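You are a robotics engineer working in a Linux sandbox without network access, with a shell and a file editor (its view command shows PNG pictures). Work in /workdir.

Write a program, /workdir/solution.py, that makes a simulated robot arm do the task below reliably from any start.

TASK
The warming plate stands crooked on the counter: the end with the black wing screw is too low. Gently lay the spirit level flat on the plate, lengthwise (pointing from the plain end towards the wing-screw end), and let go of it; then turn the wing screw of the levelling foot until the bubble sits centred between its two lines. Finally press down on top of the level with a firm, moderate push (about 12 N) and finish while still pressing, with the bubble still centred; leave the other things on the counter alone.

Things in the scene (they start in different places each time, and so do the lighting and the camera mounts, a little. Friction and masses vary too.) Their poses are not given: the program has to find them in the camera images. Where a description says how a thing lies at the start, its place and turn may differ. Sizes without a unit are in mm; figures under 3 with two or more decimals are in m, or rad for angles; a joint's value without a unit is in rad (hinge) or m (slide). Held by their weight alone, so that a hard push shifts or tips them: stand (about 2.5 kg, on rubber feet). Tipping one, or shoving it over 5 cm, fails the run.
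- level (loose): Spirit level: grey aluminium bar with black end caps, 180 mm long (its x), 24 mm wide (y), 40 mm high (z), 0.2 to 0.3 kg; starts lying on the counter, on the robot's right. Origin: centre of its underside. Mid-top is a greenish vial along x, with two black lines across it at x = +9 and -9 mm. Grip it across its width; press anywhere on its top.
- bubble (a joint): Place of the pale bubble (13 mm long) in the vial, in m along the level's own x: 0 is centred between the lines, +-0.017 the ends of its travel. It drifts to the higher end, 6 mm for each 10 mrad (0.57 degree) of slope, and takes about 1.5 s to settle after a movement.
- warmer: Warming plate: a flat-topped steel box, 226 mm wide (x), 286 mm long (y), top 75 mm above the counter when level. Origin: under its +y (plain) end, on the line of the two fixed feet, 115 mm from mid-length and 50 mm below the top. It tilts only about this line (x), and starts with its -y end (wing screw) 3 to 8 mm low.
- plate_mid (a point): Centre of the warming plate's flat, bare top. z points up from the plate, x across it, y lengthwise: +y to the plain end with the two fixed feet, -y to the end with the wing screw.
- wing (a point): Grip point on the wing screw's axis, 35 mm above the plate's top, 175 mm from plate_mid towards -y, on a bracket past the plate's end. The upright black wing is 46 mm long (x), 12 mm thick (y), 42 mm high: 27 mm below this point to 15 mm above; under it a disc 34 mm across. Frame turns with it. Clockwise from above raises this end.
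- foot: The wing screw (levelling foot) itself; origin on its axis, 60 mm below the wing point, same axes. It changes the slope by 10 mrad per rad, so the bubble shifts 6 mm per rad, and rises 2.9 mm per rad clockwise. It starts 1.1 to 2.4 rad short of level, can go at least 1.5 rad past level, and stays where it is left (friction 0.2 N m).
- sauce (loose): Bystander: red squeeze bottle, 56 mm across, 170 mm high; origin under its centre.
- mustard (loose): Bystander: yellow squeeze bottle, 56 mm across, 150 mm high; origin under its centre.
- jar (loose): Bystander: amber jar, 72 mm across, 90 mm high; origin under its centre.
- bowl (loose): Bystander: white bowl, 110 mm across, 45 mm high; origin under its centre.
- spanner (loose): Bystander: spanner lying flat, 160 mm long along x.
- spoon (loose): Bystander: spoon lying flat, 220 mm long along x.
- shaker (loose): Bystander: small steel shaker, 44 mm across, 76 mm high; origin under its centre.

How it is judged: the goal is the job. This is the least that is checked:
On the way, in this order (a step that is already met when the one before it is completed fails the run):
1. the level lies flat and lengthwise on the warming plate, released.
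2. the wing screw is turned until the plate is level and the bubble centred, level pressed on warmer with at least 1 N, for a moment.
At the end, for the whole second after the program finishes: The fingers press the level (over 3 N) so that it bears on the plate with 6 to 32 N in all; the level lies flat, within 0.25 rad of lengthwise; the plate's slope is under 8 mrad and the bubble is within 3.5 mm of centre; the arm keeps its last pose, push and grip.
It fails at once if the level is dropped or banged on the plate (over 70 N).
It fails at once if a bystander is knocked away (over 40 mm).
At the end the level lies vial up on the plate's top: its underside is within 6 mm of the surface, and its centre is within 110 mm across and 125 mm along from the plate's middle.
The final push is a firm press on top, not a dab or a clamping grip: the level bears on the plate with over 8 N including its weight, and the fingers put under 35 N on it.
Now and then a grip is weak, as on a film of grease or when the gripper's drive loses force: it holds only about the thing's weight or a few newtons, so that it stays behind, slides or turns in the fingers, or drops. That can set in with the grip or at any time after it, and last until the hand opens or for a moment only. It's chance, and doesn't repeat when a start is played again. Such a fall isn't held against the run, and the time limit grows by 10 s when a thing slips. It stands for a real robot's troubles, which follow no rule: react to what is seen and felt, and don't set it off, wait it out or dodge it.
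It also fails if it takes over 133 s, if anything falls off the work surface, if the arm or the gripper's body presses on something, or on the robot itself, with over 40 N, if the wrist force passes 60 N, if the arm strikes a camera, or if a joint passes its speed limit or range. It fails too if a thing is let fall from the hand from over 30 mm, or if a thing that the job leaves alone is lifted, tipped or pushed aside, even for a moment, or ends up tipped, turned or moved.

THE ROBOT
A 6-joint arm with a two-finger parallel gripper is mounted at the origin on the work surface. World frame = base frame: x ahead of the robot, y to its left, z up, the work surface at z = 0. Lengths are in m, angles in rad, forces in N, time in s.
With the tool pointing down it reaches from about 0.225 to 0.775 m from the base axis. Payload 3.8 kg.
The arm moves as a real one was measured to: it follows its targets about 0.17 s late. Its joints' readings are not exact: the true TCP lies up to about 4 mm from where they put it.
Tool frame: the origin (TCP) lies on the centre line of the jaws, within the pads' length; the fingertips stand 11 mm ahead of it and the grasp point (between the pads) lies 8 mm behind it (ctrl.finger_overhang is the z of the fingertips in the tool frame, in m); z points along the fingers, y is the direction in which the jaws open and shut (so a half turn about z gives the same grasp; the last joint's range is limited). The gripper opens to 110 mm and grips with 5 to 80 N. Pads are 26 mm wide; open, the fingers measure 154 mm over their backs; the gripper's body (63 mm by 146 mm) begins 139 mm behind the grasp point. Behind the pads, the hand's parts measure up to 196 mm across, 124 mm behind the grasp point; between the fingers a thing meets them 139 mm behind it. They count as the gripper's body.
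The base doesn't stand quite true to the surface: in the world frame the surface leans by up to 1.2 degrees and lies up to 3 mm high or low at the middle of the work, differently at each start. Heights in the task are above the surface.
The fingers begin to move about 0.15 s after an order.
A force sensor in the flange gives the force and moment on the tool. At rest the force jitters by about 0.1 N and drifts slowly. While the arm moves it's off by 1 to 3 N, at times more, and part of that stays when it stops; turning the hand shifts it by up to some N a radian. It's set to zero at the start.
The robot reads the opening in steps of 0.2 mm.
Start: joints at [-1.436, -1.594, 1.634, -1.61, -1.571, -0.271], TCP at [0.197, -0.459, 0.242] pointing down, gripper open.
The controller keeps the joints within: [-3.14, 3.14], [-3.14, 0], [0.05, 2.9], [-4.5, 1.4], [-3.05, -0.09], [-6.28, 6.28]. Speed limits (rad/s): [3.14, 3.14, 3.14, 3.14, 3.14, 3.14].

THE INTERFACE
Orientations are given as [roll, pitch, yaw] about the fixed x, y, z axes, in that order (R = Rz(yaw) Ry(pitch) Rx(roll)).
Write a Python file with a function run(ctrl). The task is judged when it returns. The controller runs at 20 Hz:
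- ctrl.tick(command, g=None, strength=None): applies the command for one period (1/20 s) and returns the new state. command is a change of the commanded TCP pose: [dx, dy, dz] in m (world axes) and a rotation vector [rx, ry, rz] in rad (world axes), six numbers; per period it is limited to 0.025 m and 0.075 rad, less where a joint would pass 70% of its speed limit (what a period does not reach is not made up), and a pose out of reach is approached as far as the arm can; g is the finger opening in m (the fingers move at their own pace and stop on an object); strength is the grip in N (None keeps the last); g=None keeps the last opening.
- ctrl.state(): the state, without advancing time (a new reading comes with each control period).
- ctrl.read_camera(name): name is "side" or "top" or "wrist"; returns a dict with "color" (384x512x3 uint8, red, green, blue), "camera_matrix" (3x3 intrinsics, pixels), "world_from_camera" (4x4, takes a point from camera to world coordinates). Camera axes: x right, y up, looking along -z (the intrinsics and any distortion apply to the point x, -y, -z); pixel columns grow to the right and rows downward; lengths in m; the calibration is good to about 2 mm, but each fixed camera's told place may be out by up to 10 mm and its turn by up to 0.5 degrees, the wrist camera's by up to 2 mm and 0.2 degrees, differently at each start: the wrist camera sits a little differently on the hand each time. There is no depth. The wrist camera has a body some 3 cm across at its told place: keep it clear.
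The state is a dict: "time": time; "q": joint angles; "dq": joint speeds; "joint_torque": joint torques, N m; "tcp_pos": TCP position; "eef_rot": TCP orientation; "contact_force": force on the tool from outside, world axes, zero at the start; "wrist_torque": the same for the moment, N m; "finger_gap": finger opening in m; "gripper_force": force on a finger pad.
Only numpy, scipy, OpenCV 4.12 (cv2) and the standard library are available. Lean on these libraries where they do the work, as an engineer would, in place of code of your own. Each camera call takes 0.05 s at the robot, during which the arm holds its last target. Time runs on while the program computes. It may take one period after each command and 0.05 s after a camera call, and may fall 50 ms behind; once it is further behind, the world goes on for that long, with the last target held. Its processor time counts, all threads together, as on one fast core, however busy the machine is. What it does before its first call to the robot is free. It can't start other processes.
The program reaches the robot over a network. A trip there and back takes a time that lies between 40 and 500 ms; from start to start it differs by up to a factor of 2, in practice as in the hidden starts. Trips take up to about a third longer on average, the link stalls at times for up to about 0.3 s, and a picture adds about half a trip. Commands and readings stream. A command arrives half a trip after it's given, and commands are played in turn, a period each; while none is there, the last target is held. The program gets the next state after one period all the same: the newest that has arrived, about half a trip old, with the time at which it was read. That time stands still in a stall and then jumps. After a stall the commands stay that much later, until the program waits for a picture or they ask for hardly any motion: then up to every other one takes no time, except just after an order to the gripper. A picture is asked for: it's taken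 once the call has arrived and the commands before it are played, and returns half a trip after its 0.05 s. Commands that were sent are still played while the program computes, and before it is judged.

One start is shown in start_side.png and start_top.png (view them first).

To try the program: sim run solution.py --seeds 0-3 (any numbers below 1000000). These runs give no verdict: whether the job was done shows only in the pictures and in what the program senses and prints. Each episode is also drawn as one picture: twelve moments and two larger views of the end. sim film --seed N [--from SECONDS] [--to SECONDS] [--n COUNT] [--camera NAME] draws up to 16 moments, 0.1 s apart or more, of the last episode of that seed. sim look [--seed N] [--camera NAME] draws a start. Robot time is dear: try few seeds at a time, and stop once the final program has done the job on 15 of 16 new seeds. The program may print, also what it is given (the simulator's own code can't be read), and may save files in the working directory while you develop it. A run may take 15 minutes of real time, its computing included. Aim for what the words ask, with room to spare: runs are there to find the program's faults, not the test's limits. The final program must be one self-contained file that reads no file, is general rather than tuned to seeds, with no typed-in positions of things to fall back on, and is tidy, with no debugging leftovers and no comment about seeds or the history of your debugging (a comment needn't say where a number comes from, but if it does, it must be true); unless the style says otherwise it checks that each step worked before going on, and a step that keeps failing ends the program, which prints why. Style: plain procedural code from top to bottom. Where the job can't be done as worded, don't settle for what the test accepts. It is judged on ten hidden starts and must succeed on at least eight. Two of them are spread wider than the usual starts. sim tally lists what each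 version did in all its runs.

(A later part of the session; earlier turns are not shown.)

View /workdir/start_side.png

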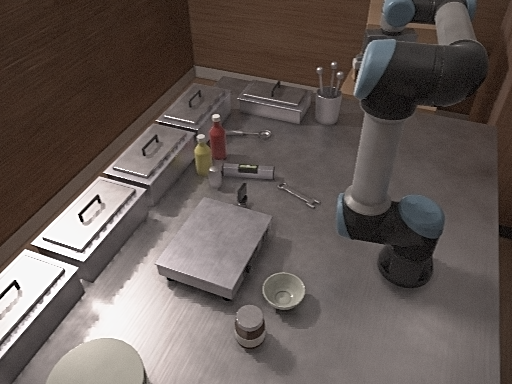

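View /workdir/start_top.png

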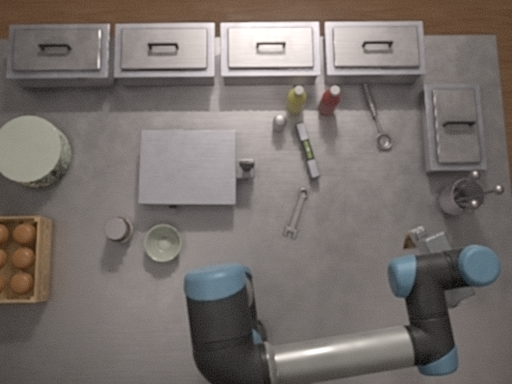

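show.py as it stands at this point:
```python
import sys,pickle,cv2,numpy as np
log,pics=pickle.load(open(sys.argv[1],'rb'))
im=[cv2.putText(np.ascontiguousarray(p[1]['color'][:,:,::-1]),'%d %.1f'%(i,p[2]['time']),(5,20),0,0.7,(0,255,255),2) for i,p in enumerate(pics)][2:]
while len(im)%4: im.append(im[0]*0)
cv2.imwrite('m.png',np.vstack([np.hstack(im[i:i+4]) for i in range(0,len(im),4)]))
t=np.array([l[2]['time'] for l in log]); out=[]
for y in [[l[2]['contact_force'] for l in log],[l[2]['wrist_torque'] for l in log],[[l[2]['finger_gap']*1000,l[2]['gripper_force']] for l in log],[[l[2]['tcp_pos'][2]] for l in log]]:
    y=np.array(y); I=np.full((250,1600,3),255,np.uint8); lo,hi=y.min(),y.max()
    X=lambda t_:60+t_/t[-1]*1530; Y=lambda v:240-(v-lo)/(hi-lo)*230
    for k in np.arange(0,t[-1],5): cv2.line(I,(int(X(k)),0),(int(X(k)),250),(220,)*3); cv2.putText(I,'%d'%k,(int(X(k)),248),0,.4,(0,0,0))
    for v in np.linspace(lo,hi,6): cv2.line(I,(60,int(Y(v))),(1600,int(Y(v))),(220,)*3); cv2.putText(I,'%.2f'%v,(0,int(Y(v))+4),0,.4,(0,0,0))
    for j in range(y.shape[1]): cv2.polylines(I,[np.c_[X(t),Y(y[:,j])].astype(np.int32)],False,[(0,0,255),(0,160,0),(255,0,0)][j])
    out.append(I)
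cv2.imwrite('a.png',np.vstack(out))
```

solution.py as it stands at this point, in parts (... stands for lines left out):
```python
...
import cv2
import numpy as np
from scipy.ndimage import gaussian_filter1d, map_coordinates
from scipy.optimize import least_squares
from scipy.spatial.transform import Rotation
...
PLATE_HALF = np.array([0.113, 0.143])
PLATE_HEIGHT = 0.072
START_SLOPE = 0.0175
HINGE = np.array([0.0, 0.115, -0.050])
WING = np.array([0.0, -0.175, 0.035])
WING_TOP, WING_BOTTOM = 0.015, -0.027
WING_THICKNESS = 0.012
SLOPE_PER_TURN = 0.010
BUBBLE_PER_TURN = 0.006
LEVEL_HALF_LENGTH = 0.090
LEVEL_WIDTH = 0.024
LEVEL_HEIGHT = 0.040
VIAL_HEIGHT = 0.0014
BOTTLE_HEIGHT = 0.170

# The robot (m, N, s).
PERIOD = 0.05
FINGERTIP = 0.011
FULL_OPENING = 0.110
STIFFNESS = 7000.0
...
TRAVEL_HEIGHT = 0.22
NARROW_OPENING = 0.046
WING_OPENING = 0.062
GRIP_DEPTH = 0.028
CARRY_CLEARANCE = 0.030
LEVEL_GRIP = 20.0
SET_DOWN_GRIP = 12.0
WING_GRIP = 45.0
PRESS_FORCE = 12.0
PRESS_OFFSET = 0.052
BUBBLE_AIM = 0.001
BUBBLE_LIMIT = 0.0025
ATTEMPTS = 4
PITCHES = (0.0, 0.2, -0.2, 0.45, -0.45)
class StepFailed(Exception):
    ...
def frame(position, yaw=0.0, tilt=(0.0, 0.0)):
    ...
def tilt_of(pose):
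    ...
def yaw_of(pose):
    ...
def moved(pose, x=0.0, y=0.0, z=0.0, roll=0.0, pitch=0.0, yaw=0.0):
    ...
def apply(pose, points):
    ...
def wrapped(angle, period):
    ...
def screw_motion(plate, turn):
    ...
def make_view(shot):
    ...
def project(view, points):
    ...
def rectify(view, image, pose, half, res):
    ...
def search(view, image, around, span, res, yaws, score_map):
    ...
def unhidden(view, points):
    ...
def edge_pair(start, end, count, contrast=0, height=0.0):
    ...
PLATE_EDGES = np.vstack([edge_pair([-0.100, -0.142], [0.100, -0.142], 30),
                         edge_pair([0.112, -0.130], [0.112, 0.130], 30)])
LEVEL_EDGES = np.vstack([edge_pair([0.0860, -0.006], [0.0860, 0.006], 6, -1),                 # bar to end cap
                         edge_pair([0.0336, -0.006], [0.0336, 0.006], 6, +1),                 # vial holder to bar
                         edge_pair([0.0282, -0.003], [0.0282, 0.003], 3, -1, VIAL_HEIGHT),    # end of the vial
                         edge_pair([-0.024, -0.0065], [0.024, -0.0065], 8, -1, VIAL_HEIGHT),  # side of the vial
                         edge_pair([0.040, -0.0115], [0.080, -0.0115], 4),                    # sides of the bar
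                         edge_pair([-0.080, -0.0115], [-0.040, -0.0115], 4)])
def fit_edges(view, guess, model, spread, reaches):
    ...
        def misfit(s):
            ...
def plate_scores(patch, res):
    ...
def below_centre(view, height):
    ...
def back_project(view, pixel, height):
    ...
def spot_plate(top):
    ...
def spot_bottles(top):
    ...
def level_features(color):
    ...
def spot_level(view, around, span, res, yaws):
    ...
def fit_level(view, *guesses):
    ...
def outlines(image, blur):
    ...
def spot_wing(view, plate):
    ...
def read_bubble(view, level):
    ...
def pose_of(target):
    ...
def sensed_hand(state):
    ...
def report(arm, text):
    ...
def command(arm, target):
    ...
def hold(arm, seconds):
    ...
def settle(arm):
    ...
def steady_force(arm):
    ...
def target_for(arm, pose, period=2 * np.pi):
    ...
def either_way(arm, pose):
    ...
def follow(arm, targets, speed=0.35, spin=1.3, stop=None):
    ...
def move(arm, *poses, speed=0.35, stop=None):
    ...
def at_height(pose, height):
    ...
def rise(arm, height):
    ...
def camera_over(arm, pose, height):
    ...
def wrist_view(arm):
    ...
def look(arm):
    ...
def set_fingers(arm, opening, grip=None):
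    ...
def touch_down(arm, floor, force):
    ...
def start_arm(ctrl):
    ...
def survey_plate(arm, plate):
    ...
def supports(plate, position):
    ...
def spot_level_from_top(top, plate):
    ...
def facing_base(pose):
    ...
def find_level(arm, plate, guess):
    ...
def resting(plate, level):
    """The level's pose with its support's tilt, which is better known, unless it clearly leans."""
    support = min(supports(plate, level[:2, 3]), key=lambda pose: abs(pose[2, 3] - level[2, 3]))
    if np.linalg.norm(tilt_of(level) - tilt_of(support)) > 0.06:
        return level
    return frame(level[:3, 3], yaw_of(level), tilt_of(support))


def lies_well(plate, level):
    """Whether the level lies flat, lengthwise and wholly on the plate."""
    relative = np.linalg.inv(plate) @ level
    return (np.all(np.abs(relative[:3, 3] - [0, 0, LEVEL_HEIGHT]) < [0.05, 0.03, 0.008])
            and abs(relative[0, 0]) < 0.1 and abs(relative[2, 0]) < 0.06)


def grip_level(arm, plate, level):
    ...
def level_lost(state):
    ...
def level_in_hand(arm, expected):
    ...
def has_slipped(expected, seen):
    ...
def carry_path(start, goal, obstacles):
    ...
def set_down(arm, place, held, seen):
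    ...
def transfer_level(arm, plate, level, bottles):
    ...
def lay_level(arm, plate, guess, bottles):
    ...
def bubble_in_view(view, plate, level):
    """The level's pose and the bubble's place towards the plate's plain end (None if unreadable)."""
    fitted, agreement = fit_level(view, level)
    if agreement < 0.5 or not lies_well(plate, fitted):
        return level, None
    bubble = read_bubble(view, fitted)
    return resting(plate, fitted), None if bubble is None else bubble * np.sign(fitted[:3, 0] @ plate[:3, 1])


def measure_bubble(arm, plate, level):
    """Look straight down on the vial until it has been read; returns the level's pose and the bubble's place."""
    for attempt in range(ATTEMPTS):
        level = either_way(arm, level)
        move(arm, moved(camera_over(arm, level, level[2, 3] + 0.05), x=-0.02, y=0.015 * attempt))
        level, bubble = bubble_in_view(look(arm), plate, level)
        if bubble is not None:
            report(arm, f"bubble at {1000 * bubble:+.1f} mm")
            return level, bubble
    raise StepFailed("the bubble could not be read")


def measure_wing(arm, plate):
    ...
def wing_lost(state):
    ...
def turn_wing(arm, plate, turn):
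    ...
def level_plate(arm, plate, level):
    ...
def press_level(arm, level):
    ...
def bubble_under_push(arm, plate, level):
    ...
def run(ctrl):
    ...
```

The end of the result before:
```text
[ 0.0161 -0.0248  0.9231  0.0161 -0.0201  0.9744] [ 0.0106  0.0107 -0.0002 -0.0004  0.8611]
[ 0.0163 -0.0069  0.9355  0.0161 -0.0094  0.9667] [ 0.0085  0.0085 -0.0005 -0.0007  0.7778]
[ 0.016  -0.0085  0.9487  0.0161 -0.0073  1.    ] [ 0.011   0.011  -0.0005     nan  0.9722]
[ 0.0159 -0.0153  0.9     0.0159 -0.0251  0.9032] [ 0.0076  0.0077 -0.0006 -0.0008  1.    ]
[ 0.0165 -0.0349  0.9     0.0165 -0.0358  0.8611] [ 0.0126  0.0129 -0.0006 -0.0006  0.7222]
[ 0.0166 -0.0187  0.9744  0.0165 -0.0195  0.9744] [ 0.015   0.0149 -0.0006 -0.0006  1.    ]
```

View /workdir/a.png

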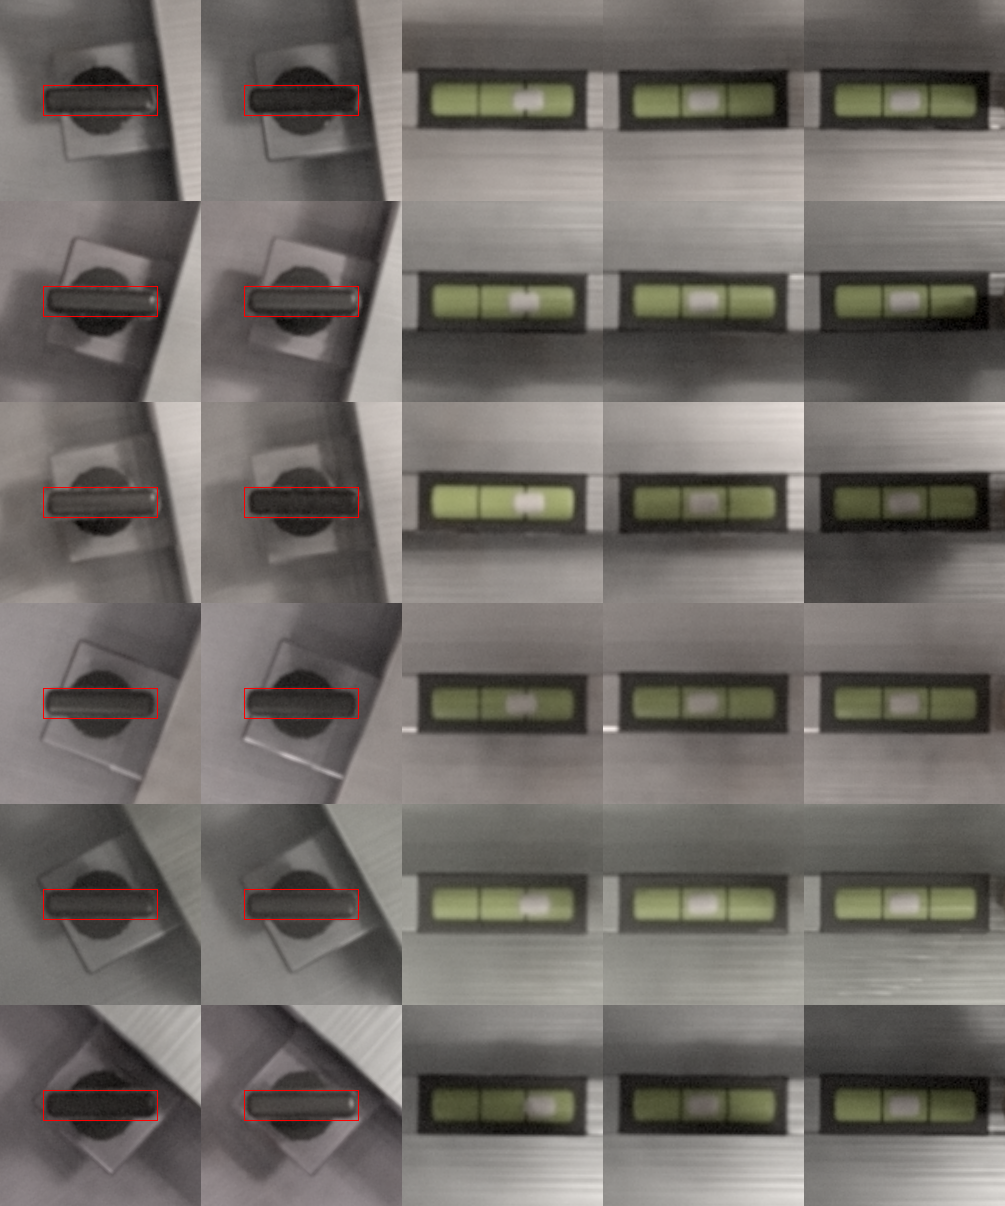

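```bash
cd /workdir; python3 - <<'E'
s=open('solution.py').read()
def rep(a,b):
    global s
    assert s.count(a)==1,a
    s=s.replace(a,b)
rep("BUBBLE_PER_TURN = 0.006\n","BUBBLE_PER_TURN = 0.0063  # as measured; nominally 6 mm a radian\n")
rep('''    if agreement < 0.5 or not lies_well(plate, fitted):
        return level, None
    bubble = read_bubble(view, fitted)
    return resting(plate, fitted), None if bubble is None else bubble * np.sign(fitted[:3, 0] @ plate[:3, 1])
''','''    bubble = read_bubble(view, fitted) if agreement > 0.5 else None
    return fitted, None if bubble is None else bubble * np.sign(fitted[:3, 0] @ plate[:3, 1])
''')
rep('''        level, bubble = bubble_in_view(look(arm), plate, level)
        if bubble is not None:
            report(arm, f"bubble at {1000 * bubble:+.1f} mm")
            return level, bubble
    raise StepFailed("the bubble could not be read")''','''        fitted, bubble = bubble_in_view(look(arm), plate, level)
        if bubble is not None and lies_well(plate, fitted, slack=0.004):
            report(arm, f"bubble at {1000 * bubble:+.1f} mm")
            return resting(plate, fitted), bubble
    raise StepFailed("the level is not seen lying on the plate with a readable bubble")''')
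rep("def lies_well(plate, level):","def lies_well(plate, level, slack=0.0):")
rep('''    return (np.all(np.abs(relative[:3, 3] - [0, 0, LEVEL_HEIGHT]) < [0.05, 0.03, 0.008])
            and abs(relative[0, 0]) < 0.1 and abs(relative[2, 0]) < 0.06)''','''    limits = np.array([0.05, 0.025, 0.008, 0.009, 0.006]) + slack
    errors = [*relative[:3, 3] - [0, 0, LEVEL_HEIGHT], *LEVEL_HALF_LENGTH * relative[[0, 2], 0]]
    return np.all(np.abs(errors) < limits)''')
rep('''"""Whether the level lies flat, lengthwise and wholly on the plate."""''','''"""Whether the level lies on the plate's middle, its ends neither swung aside nor raised."""''')
open('solution.py','w').write(s)
E
cat solution.py rec.py > dev.py; sim run dev.py --seeds 6-13
```

```text
seed 6: ran (59.43 s, 2.28 s of it while the program computed)
  peaks (forces smoothed over 0.04 s; joint_speed as a share of its limit): {'wrist_N': 11.9, 'joint_speed': 0.52}
  printed:
       5.1 s  plate at [0.4659 0.243  0.0798], tilt [0.014 0.014], agreement 1.00
       9.7 s  level at [ 0.4968 -0.3651  0.0426], score 0.86, agreement 0.90
      11.9 s  close up at [ 0.4972 -0.3654  0.0432], agreement 0.89
      13.9 s  gripped, gap 22.5 mm
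      16.1 s  in hand at [-0.0001 -0.0001  0.0169], pitch -0.014, agreement 0.92
      20.8 s  in hand at [-0.0001  0.0002  0.017 ], pitch -0.012, agreement 0.89
      25.8 s  set down -1.5 mm from the expected height, contact felt
      28.4 s  laid at [0.4667 0.2426 0.1189], agreement 0.98
      30.0 s  bubble at +8.1 mm
      32.0 s  wing at [0.5086 0.0731 0.1118], yaw 1.53, score 0.50
      36.0 s  wing at [0.5084 0.0711 0.1118], yaw 1.50, score 0.49
      38.6 s  wing gripped, gap 9.8 mm; turning +1.29 rad
      45.4 s  bubble at -0.0 mm
      56.5 s  pressing with 11.4 N, side load 1.0 N
      57.9 s  bubble at -0.1 mm under the push
      57.9 s  done
    data/r_1799221693742.pkl
seed 7: ran (58.38 s, 2.29 s of it while the program computed)
  peaks (forces smoothed over 0.04 s; joint_speed as a share of its limit): {'wrist_N': 11.14, 'joint_speed': 0.56}
  printed:
       5.0 s  plate at [0.5805 0.2645 0.083 ], tilt [ 0.027 -0.003], agreement 1.00
       9.9 s  level at [ 0.3902 -0.3489  0.0364], score 0.85, agreement 1.00
      12.2 s  close up at [ 0.3903 -0.3488  0.0369], agreement 0.92
      14.1 s  gripped, gap 22.8 mm
      16.2 s  in hand at [-0.     -0.0012  0.0167], pitch 0.002, agreement 0.92
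      21.0 s  in hand at [-0.0001 -0.0007  0.0168], pitch -0.000, agreement 0.89
      24.0 s  set down +2.2 mm from the expected height, contact felt
      26.4 s  laid at [0.5791 0.2637 0.1229], agreement 0.97
      27.9 s  bubble at +8.5 mm
      30.0 s  wing at [0.5492 0.0891 0.1131], yaw 1.19, score 0.41
      33.9 s  wing at [0.5523 0.09   0.1132], yaw 1.19, score 0.46
      36.4 s  wing gripped, gap 9.5 mm; turning +1.35 rad
      43.0 s  bubble at +0.2 mm
      55.5 s  pressing with 11.3 N, side load 0.6 N
      56.8 s  bubble at +0.2 mm under the push
      56.8 s  done
    data/r_1799221689524.pkl
seed 8: ran (54.43 s, 2.23 s of it while the program computed)
  peaks (forces smoothed over 0.04 s; joint_speed as a share of its limit): {'wrist_N': 11.47, 'joint_speed': 0.53}
  printed:
       4.5 s  plate at [0.5251 0.1922 0.0727], tilt [0.022 0.011], agreement 1.00
       8.3 s  level at [ 0.5713 -0.1986  0.0409], score 0.84, agreement 0.95
      10.2 s  close up at [ 0.5717 -0.1983  0.0407], agreement 0.97
      12.1 s  gripped, gap 22.8 mm
      14.0 s  in hand at [-0.0003 -0.0015  0.0167], pitch -0.016, agreement 1.00
      17.8 s  in hand at [-0.0003 -0.0005  0.0167], pitch -0.012, agreement 0.94
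      21.7 s  set down -0.6 mm from the expected height, contact felt
      23.9 s  laid at [0.5265 0.1911 0.1128], agreement 0.97
      25.4 s  bubble at +13.8 mm
      27.2 s  wing at [0.5567 0.0189 0.1035], yaw -0.71, score 0.59
      31.0 s  wing at [0.5551 0.017  0.1035], yaw -0.68, score 0.57
      33.8 s  wing gripped, gap 9.8 mm; turning +2.19 rad
      41.2 s  bubble at +0.3 mm
      51.7 s  pressing with 11.4 N, side load 1.1 N
      52.9 s  bubble at +0.3 mm under the push
      52.9 s  done
    data/r_1799221689608.pkl
seed 9: ran (54.33 s, 2.25 s of it while the program computed)
  peaks (forces smoothed over 0.04 s; joint_speed as a share of its limit): {'wrist_N': 11.07, 'joint_speed': 0.54}
  printed:
       4.6 s  plate at [0.5509 0.12   0.0703], tilt [0.018 0.037], agreement 0.99
       8.8 s  level at [ 0.4762 -0.3318  0.0427], score 0.86, agreement 0.98
      10.9 s  close up at [ 0.476  -0.3319  0.0425], agreement 1.00
      12.8 s  gripped, gap 22.8 mm
      14.8 s  in hand at [0.0001 0.     0.0168], pitch 0.001, agreement 0.82
      18.7 s  in hand at [0.0001 0.0001 0.0168], pitch 0.005, agreement 0.92
      22.5 s  set down +0.4 mm from the expected height, contact felt
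      24.9 s  laid at [0.5525 0.1194 0.1117], agreement 0.95
      26.3 s  bubble at +9.9 mm
      28.4 s  wing at [ 0.5628 -0.0549  0.1017], yaw -1.45, score 0.45
      32.3 s  wing at [ 0.5623 -0.0544  0.1018], yaw -1.48, score 0.44
      34.8 s  wing gripped, gap 10.2 mm; turning +1.57 rad
      41.6 s  bubble at +0.7 mm
      51.5 s  pressing with 11.4 N, side load 0.7 N
      52.8 s  bubble at +0.5 mm under the push
      52.8 s  done
    data/r_1799221690197.pkl
seed 10: ran (54.79 s, 2.25 s of it while the program computed)
  peaks (forces smoothed over 0.04 s; joint_speed as a share of its limit): {'wrist_N': 11.66, 'joint_speed': 0.54}
  printed:
       4.6 s  plate at [0.5236 0.1026 0.0747], tilt [0.024 0.005], agreement 1.00
       9.0 s  level at [ 0.5702 -0.2616  0.0382], score 0.86, agreement 1.00
      11.1 s  close up at [ 0.5704 -0.2622  0.0384], agreement 0.95
      13.0 s  gripped, gap 22.8 mm
      15.1 s  in hand at [-0.0003 -0.0024  0.0166], pitch -0.014, agreement 0.94
      19.0 s  in hand at [-0.0002 -0.0026  0.0166], pitch -0.015, agreement 0.92
      23.3 s  set down -0.9 mm from the expected height, contact felt
      25.7 s  laid at [0.5217 0.1021 0.1142], agreement 1.00
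      27.2 s  bubble at +11.5 mm
      29.2 s  wing at [ 0.4836 -0.0714  0.1058], yaw -1.49, score 0.42
      33.2 s  wing at [ 0.4884 -0.069   0.1058], yaw -1.49, score 0.44
      35.7 s  wing gripped, gap 10.0 mm; turning +1.83 rad
      42.9 s  bubble at +0.5 mm
      52.0 s  pressing with 11.4 N, side load 1.0 N
      53.3 s  bubble at +0.3 mm under the push
      53.3 s  done
    data/r_1799221722923.pkl
seed 11: ran (50.88 s, 2.22 s of it while the program computed)
  peaks (forces smoothed over 0.04 s; joint_speed as a share of its limit): {'wrist_N': 11.99, 'joint_speed': 0.49}
  printed:
       4.4 s  plate at [0.5299 0.2416 0.0688], tilt [ 0.015 -0.003], agreement 1.00
       8.7 s  level at [ 0.3484 -0.3611  0.0383], score 0.87, agreement 0.97
      10.7 s  close up at [ 0.3488 -0.361   0.0388], agreement 0.89
      12.6 s  gripped, gap 22.8 mm
      14.4 s  in hand at [-0.0003  0.0002  0.0166], pitch -0.009, agreement 0.97
      19.0 s  in hand at [-0.0002  0.0004  0.0165], pitch -0.007, agreement 0.90
      22.2 s  set down +0.8 mm from the expected height, contact felt
      24.3 s  laid at [0.5295 0.241  0.11  ], agreement 0.87
      25.7 s  bubble at +7.3 mm
      27.5 s  wing at [0.4818 0.0735 0.1011], yaw 0.89, score 0.64
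      31.3 s  wing at [0.4811 0.0695 0.1011], yaw 0.89, score 0.65
      33.8 s  wing gripped, gap 10.0 mm; turning +1.16 rad
      39.9 s  bubble at -0.2 mm
      48.2 s  pressing with 11.4 N, side load 0.7 N
      49.4 s  bubble at +0.0 mm under the push
      49.4 s  done
    data/r_1799221717707.pkl
seed 12: ran (58.93 s, 2.19 s of it while the program computed)
  peaks (forces smoothed over 0.04 s; joint_speed as a share of its limit): {'wrist_N': 11.96, 'joint_speed': 0.51}
  printed:
       5.0 s  plate at [0.5898 0.1983 0.0756], tilt [ 0.035 -0.   ], agreement 1.00
       9.1 s  level at [ 0.5864 -0.2262  0.0474], score 0.78, agreement 1.00
      11.2 s  close up at [ 0.5866 -0.2264  0.0475], agreement 0.97
      13.2 s  gripped, gap 22.5 mm
      15.3 s  in hand at [-0.0003 -0.001   0.0166], pitch -0.009, agreement 1.00
      19.4 s  in hand at [-0.0003 -0.0018  0.0163], pitch -0.007, agreement 0.93
      23.6 s  set down -0.3 mm from the expected height, contact felt
      26.1 s  laid at [0.5909 0.197  0.1152], agreement 0.92
      27.7 s  bubble at +14.0 mm
      29.7 s  wing at [0.6296 0.0286 0.1046], yaw -0.60, score 0.58
      33.7 s  wing at [0.6275 0.0282 0.1046], yaw -0.60, score 0.63
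      36.6 s  wing gripped, gap 10.0 mm; turning +2.22 rad
      44.3 s  bubble at +0.2 mm
      56.0 s  pressing with 11.5 N, side load 0.6 N
      57.4 s  bubble at +0.4 mm under the push
      57.4 s  done
    data/r_1799221722028.pkl
seed 13: ran (49.06 s, 2.19 s of it while the program computed)
  peaks (forces smoothed over 0.04 s; joint_speed as a share of its limit): {'wrist_N': 12.12, 'joint_speed': 0.51}
  printed:
       4.1 s  plate at [0.4808 0.11   0.0729], tilt [0.041 0.009], agreement 1.00
       7.8 s  level at [ 0.4878 -0.3221  0.0402], score 0.82, agreement 0.98
       9.7 s  close up at [ 0.4879 -0.3221  0.0401], agreement 0.95
      11.5 s  gripped, gap 22.8 mm
      13.4 s  in hand at [-0.0001  0.0003  0.0167], pitch -0.004, agreement 1.00
      17.2 s  in hand at [-0.0001  0.0007  0.0163], pitch 0.008, agreement 0.82
      20.3 s  set down +1.2 mm from the expected height, contact felt
      22.4 s  laid at [0.4812 0.108  0.1151], agreement 0.79
      23.7 s  bubble at +12.6 mm
      25.5 s  wing at [ 0.4821 -0.0652  0.1007], yaw -1.10, score 0.53
      29.3 s  wing at [ 0.4835 -0.0656  0.1007], yaw -1.10, score 0.54
      31.8 s  wing gripped, gap 10.0 mm; turning +2.00 rad
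      38.9 s  bubble at +0.4 mm
      46.4 s  pressing with 11.7 N, side load 1.7 N
      47.6 s  bubble at +0.6 mm under the push
      47.6 s  done
    data/r_1799221724174.pkl
seed 6 drawn, picture: /workdir/pics/film_16_6.png
seed 7 drawn, picture: /workdir/pics/film_16_7.png
seed 8 drawn, picture: /workdir/pics/film_16_8.png
seed 9 drawn, picture: /workdir/pics/film_16_9.png
seed 10 drawn, picture: /workdir/pics/film_16_10.png
seed 11 drawn, picture: /workdir/pics/film_16_11.png
seed 12 drawn, picture: /workdir/pics/film_16_12.png
seed 13 drawn, picture: /workdir/pics/film_16_13.png
8 run
```

```bash
cd /workdir; sed -i 's/^BUBBLE_PER_TURN = 0.0063/BUBBLE_PER_TURN = 0.0062/' solution.py
cat > inj.py <<'E'

_run=run
def run(ctrl):
    import pickle,time,traceback
    log=[];pics=[];S={'n':0,'since':0,'left':None,'wing':0,'g':None}
    class W:
        def state(s): return ctrl.state()
        def tick(s,c,g=None,st=None):
            r=ctrl.state()
            if g==0 and st==WING_GRIP and S['g']!=0: S['wing']+=1
            S['g']=g
            if MODE=='wing' and S['wing']==1 and st==WING_GRIP: st=5
            held=g==0 and st==LEVEL_GRIP and r['finger_gap']>0.02 and r['gripper_force']>5
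            if S['left'] is None and held and eval(COND): S['left']=TICKS; print('INJECT',r['time'],r['tcp_pos'])
            if S['left']: S['left']-=1; g=OPEN
            r=ctrl.tick(c,g,st); log.append((np.array(c),g,r)); return r
        def read_camera(s,n):
            r=ctrl.read_camera(n); pics.append((n,r,ctrl.state())); return r
    try: _run(W())
    except Exception: print(traceback.format_exc())
    fn='data/i_%d.pkl'%int(time.time()*1000); pickle.dump((log,pics),open(fn,'wb')); print(fn)
E
mk(){ cat solution.py inj.py > $1; echo "$2" >> $1; }
mk devA.py "MODE='wing';COND='c[2]>1e-4';TICKS=12;OPEN=0.027"
mk devB.py "MODE='';COND='r[\"tcp_pos\"][1]>-0.2';TICKS=6;OPEN=0.027"
mk devC.py "MODE='';COND='r[\"tcp_pos\"][1]>-0.2';TICKS=1;OPEN=0.0245"
sim run devA.py --seeds 14; sim run devB.py --seeds 15; sim run devC.py --seeds 16
```

```text
seed 14: ran (77.53 s, 3.37 s of it while the program computed)
  peaks (forces smoothed over 0.04 s; joint_speed as a share of its limit): {'wrist_N': 11.48, 'joint_speed': 0.51}
  printed:
       4.4 s  plate at [0.514  0.2057 0.0724], tilt [ 0.018 -0.011], agreement 1.00
       8.6 s  level at [ 0.5562 -0.3821  0.0453], score 0.74, agreement 0.94
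      10.5 s  close up at [ 0.5562 -0.3823  0.0453], agreement 0.87
      12.3 s  gripped, gap 22.8 mm
    INJECT 12.3333 [ 0.55648058 -0.38226471  0.02846997]
      13.4 s  the level slipped on lifting
      16.1 s  level at [ 0.5564 -0.3813  0.0447], score 0.73, agreement 0.89
      18.0 s  close up at [ 0.5563 -0.3815  0.0451], agreement 0.94
      19.8 s  gripped, gap 22.8 mm
      20.6 s  the level slipped on lifting
      23.3 s  level at [ 0.5571 -0.3766  0.0447], score 0.73, agreement 0.90
      25.2 s  close up at [ 0.5569 -0.3767  0.045 ], agreement 0.87
      26.9 s  gripped, gap 22.8 mm
      28.8 s  in hand at [-0.0001 -0.0003  0.0168], pitch -0.005, agreement 1.00
      33.3 s  in hand at [-0.0003 -0.0003  0.0165], pitch -0.022, agreement 1.00
      36.8 s  set down -0.0 mm from the expected height, contact felt
      38.9 s  laid at [0.5147 0.2051 0.1126], agreement 0.94
      40.2 s  bubble at +10.9 mm
      42.0 s  wing at [0.5528 0.0348 0.1048], yaw -1.12, score 0.65
      45.8 s  wing at [0.552  0.0328 0.1047], yaw -1.12, score 0.63
      48.1 s  wing gripped, gap 11.8 mm; turning +1.76 rad
      54.9 s  bubble at +1.2 mm
      56.8 s  wing at [0.5519 0.0336 0.1093], yaw 0.43, score 0.68
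      60.0 s  wing gripped, gap 9.8 mm; turning +0.19 rad
      64.9 s  bubble at -0.0 mm
      74.9 s  pressing with 11.3 N, side load 0.7 N
      76.0 s  bubble at -0.0 mm under the push
      76.0 s  done
    data/i_1799221800140.pkl
seed 14 drawn, picture: /workdir/pics/film_17_14.png
1 run
seed 15: ran (38.69 s, 6.12 s of it while the program computed)
  peaks (forces smoothed over 0.04 s; joint_speed as a share of its limit): {'wrist_N': 4.01, 'joint_speed': 0.53}
  printed:
       4.2 s  plate at [0.4955 0.1545 0.0746], tilt [0.058 0.004], agreement 0.98
       8.5 s  level at [ 0.5573 -0.3382  0.0355], score 0.82, agreement 1.00
      10.4 s  close up at [ 0.5579 -0.3383  0.0362], agreement 0.90
      12.2 s  gripped, gap 22.5 mm
      13.0 s  the level slipped on lifting
      15.8 s  level at [ 0.556  -0.3344  0.0358], score 0.83, agreement 0.97
      17.7 s  close up at [ 0.5566 -0.3344  0.0358], agreement 0.90
      19.5 s  gripped, gap 22.5 mm
      21.4 s  in hand at [-0.0003 -0.0032  0.0166], pitch -0.025, agreement 0.95
    INJECT 22.7833 [ 0.45859105 -0.1962925   0.1277359 ]
      23.5 s  the level slipped out on the way
      26.8 s  level at [ 0.3784 -0.0096  0.0415], score 0.48, agreement 0.40
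      33.7 s  level at [ 0.7612 -0.2815 -0.0275], score 0.47, agreement 0.42
      37.3 s  stopped: the level could not be laid on the plate
    data/i_1799221835776.pkl
seed 15 drawn, picture: /workdir/pics/film_18_15.png
1 run
seed 16: ran (57.43 s, 2.14 s of it while the program computed)
  peaks (forces smoothed over 0.04 s; joint_speed as a share of its limit): {'wrist_N': 11.59, 'joint_speed': 0.52}
  printed:
       4.9 s  plate at [0.6216 0.1678 0.0741], tilt [0.038 0.005], agreement 1.00
       9.2 s  level at [ 0.5278 -0.3653  0.0478], score 0.81, agreement 0.98
      11.3 s  close up at [ 0.5281 -0.365   0.0471], agreement 0.90
      13.3 s  gripped, gap 22.8 mm
      15.3 s  in hand at [-0.0002 -0.0019  0.0172], pitch -0.012, agreement 0.90
    INJECT 16.8667 [ 0.4672806  -0.19497309  0.12706386]
      20.0 s  in hand at [-0.0001 -0.0008  0.0168], pitch -0.006, agreement 1.00
      23.9 s  set down +0.2 mm from the expected height, contact felt
      26.3 s  laid at [0.623  0.1663 0.115 ], agreement 0.94
      27.9 s  bubble at +14.3 mm
      29.8 s  wing at [ 0.6072 -0.0063  0.1026], yaw -0.89, score 0.64
      33.8 s  wing at [ 0.6051 -0.0093  0.1025], yaw -0.89, score 0.70
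      36.7 s  wing gripped, gap 10.0 mm; turning +2.31 rad
      44.5 s  bubble at +0.0 mm
      54.5 s  pressing with 11.4 N, side load 1.0 N
      55.9 s  bubble at +0.2 mm under the push
      55.9 s  done
    data/i_1799221878836.pkl
seed 16 drawn, picture: /workdir/pics/film_19_16.png
1 run
```

```bash
cd /workdir; sim film --seed 15 --from 22.6 --to 24.2 --n 16 --camera side; python3 show.py data/i_1799221835776.pkl; python3 - <<'E'
import pickle,numpy as np
np.set_printoptions(precision=3,suppress=True,linewidth=150)
for f,a,b in(('data/i_1799221835776.pkl',11.8,13.6),('data/i_1799221800140.pkl',19.4,21.0)):
  log,pics=pickle.load(open(f,'rb'))
  for c,g,s in log:
    if a<s['time']<b: print(round(s['time'],2),g,s['tcp_pos'][2].round(4),s['contact_force'],round(s['finger_gap'],4),round(s['gripper_force'],2))
E
```

View /workdir/m.png

```text
picture: /workdir/pics/part_0_15.png
11.82 0.0 0.0219 [-2.928 -0.918  0.497] 0.046 0.0
11.88 0.0 0.0207 [-2.478 -1.234  0.24 ] 0.046 0.0
11.92 0.0 0.0201 [-3.082 -1.056  0.339] 0.046 0.0
11.97 0.0 0.0197 [-3.038 -1.051  1.048] 0.0393 0.0
12.03 0.0 0.0195 [-6.338 -0.56   8.932] 0.0232 10.95
12.07 0.0 0.0195 [-3.644  0.082  3.087] 0.0225 19.99
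12.12 0.0 0.0195 [-3.91  -0.3    3.938] 0.0225 19.99
12.17 0.0 0.0194 [-4.187 -0.212  3.72 ] 0.0225 19.99
12.22 0.0 0.0194 [-4.098  0.101  3.862] 0.0225 19.99
12.28 0.0 0.0194 [-4.308 -0.015  4.52 ] 0.0225 19.99
12.32 0.0 0.0194 [-4.175  0.194  4.338] 0.0225 19.99
12.38 0.0 0.0194 [-4.14   0.073  4.258] 0.0225 19.99
12.43 0.0 0.0194 [-3.943  0.228  4.752] 0.0225 19.99
12.47 0.0 0.0194 [-4.102 -0.054  4.241] 0.0225 19.99
12.53 0.0 0.0195 [-4.238  0.026  3.922] 0.0225 19.99
12.57 0.0 0.0195 [-3.584 -0.357  2.327] 0.0225 19.99
12.62 0.0 0.0197 [-3.072 -1.21  -2.308] 0.0225 19.96
12.67 0.0 0.0201 [-2.867 -0.656 -3.503] 0.0225 19.96
12.72 0.0 0.0214 [-2.453 -0.831 -3.767] 0.0225 19.96
12.78 0.0 0.0243 [-2.564 -0.201 -4.191] 0.0225 19.96
12.82 0.0 0.0281 [-2.311 -0.525 -4.643] 0.0225 19.96
12.88 0.0 0.033 [-2.869 -0.734 -3.194] 0.0225 19.82
12.93 0.0 0.0388 [-2.026 -1.552 -3.68 ] 0.0218 19.77
12.97 0.0 0.0452 [-1.873 -1.292 -0.869] 0.0138 0.01
13.03 0.0 0.0521 [-3.083 -0.694  0.982] 0.0047 0.0
13.07 0.0 0.0579 [-2.725 -1.248  0.314] 0.002 0.0
13.12 0.0 0.0662 [-4.389 -1.073  0.043] 0.0005 0.0
13.18 0.0 0.0733 [-2.767 -0.891  1.328] 0.0005 0.0
13.22 0.0 0.0805 [-2.356 -0.547  1.598] 0.0005 0.0
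13.27 0.0 0.0861 [-2.614 -1.422  1.374] 0.0005 0.0
13.32 0.0 0.0921 [-2.838 -1.591  1.079] 0.0005 0.0
13.38 0.0 0.0956 [-3.278 -1.214  0.064] 0.0005 0.0
13.42 0.0 0.0981 [-2.597 -0.765 -0.165] 0.0005 0.0
13.47 0.0 0.1022 [-2.845 -1.091 -1.111] 0.0005 0.0
13.53 0.0 0.1072 [-3.333 -0.524 -2.412] 0.0005 0.0
13.57 0.0 0.1127 [-4.229 -1.955 -2.594] 0.0005 0.0
19.41 0.0 0.03 [0.413 0.17  0.258] 0.046 0.0
19.46 0.0 0.0292 [ 0.549 -0.226  0.388] 0.046 0.0
19.51 0.0 0.0287 [0.799 0.21  0.273] 0.043 0.0
19.56 0.0 0.0284 [0.213 0.103 0.229] 0.029 0.0
19.61 0.0 0.0283 [-0.151  0.981  1.912] 0.0227 19.99
19.66 0.0 0.0283 [-0.121  1.425  2.469] 0.0227 19.99
19.71 0.0 0.0283 [-0.189  1.347  2.835] 0.0227 19.99
19.76 0.0 0.0283 [0.296 0.821 1.081] 0.0227 20.0
19.81 0.0 0.0283 [-0.114  0.909  1.983] 0.0227 18.88
19.86 0.0 0.0283 [-0.175  0.772  2.2  ] 0.0227 18.74
19.91 0.0 0.0283 [0.093 0.741 2.174] 0.0227 18.73
19.96 0.0 0.0283 [-0.089  0.665  2.222] 0.0227 18.73
20.01 0.0 0.0283 [-0.063  1.059  2.276] 0.0227 18.72
20.06 0.0 0.0283 [-0.324  1.159  2.01 ] 0.0227 18.72
20.11 0.0 0.0283 [-0.015  0.846  1.121] 0.0227 18.72
20.16 0.0 0.0284 [ 0.314  0.259 -1.911] 0.0227 18.72
20.21 0.0 0.0289 [ 0.609  0.248 -2.127] 0.0227 18.72
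20.26 0.0 0.0302 [ 0.708 -0.427 -2.654] 0.0227 18.72
20.31 0.0 0.0326 [ 0.705  0.106 -3.526] 0.0225 18.72
20.36 0.0 0.0361 [ 0.646 -0.074 -2.882] 0.0222 18.72
20.41 0.0 0.0408 [ 0.462  0.318 -3.127] 0.022 18.73
20.46 0.0 0.0464 [ 0.438  0.732 -3.217] 0.0213 18.7
20.51 0.0 0.0528 [ 0.936  0.263 -2.905] 0.0187 18.43
20.56 0.0 0.0599 [ 1.399  0.179 -0.96 ] 0.0067 0.0
20.61 0.0 0.067 [ 1.261 -0.791  0.11 ] 0.0023 0.0
20.66 0.0 0.0744 [ 1.962  0.366 -0.347] 0.0008 0.0
20.71 0.0 0.0817 [ 1.334 -0.787 -0.136] 0.0005 0.0
20.76 0.0 0.0891 [-0.076  0.044 -0.839] 0.0005 0.0
20.81 0.0 0.0963 [ 0.103  0.337 -0.43 ] 0.0005 0.0
20.85 0.0 0.102 [1.31  0.41  0.195] 0.0005 0.0
20.91 0.0 0.1082 [ 1.086 -0.208 -0.39 ] 0.0005 0.0
20.96 0.0 0.1118 [ 0.935  0.226 -0.962] 0.0005 0.0
```

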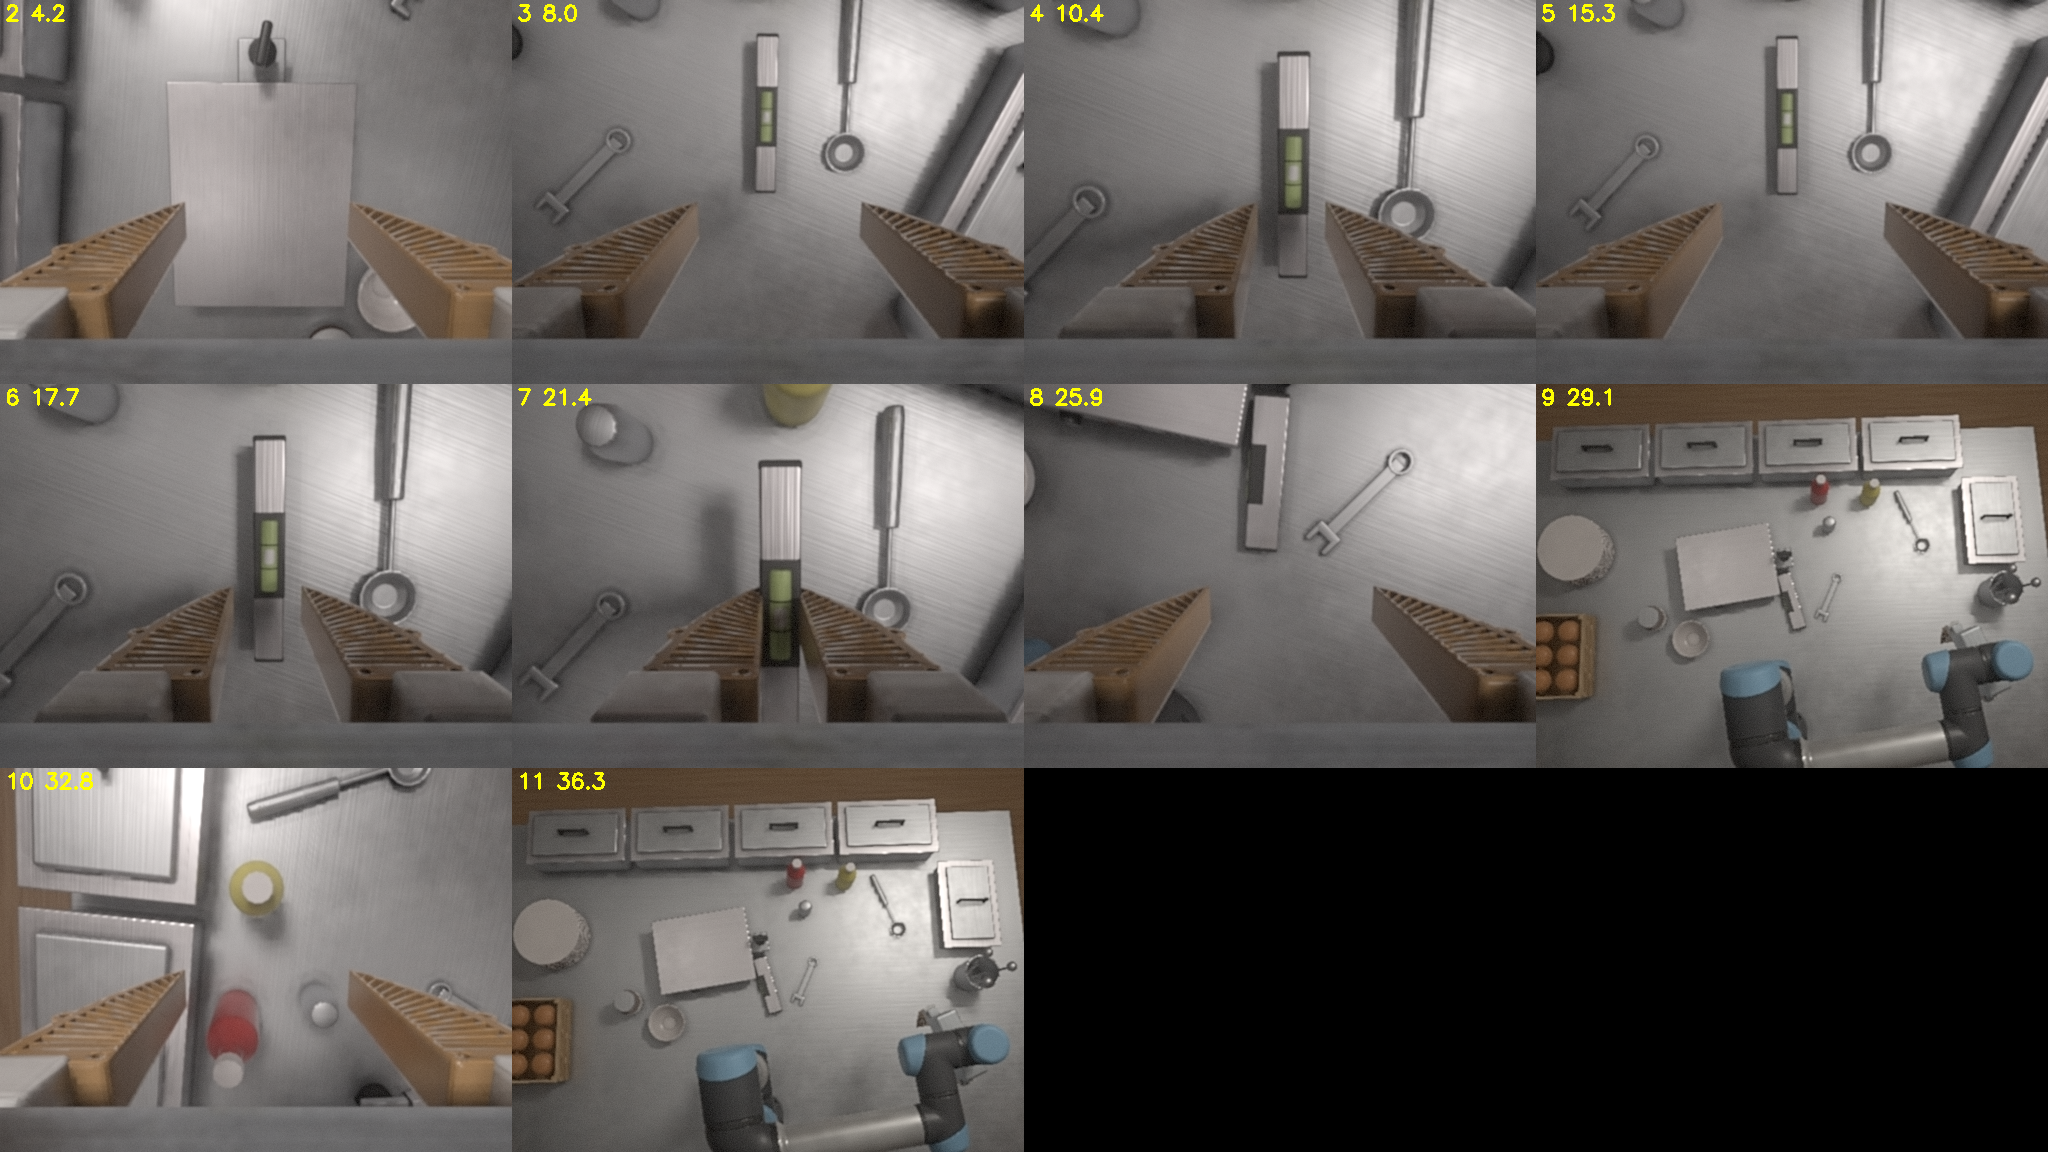

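View /workdir/pics/part_0_15.png

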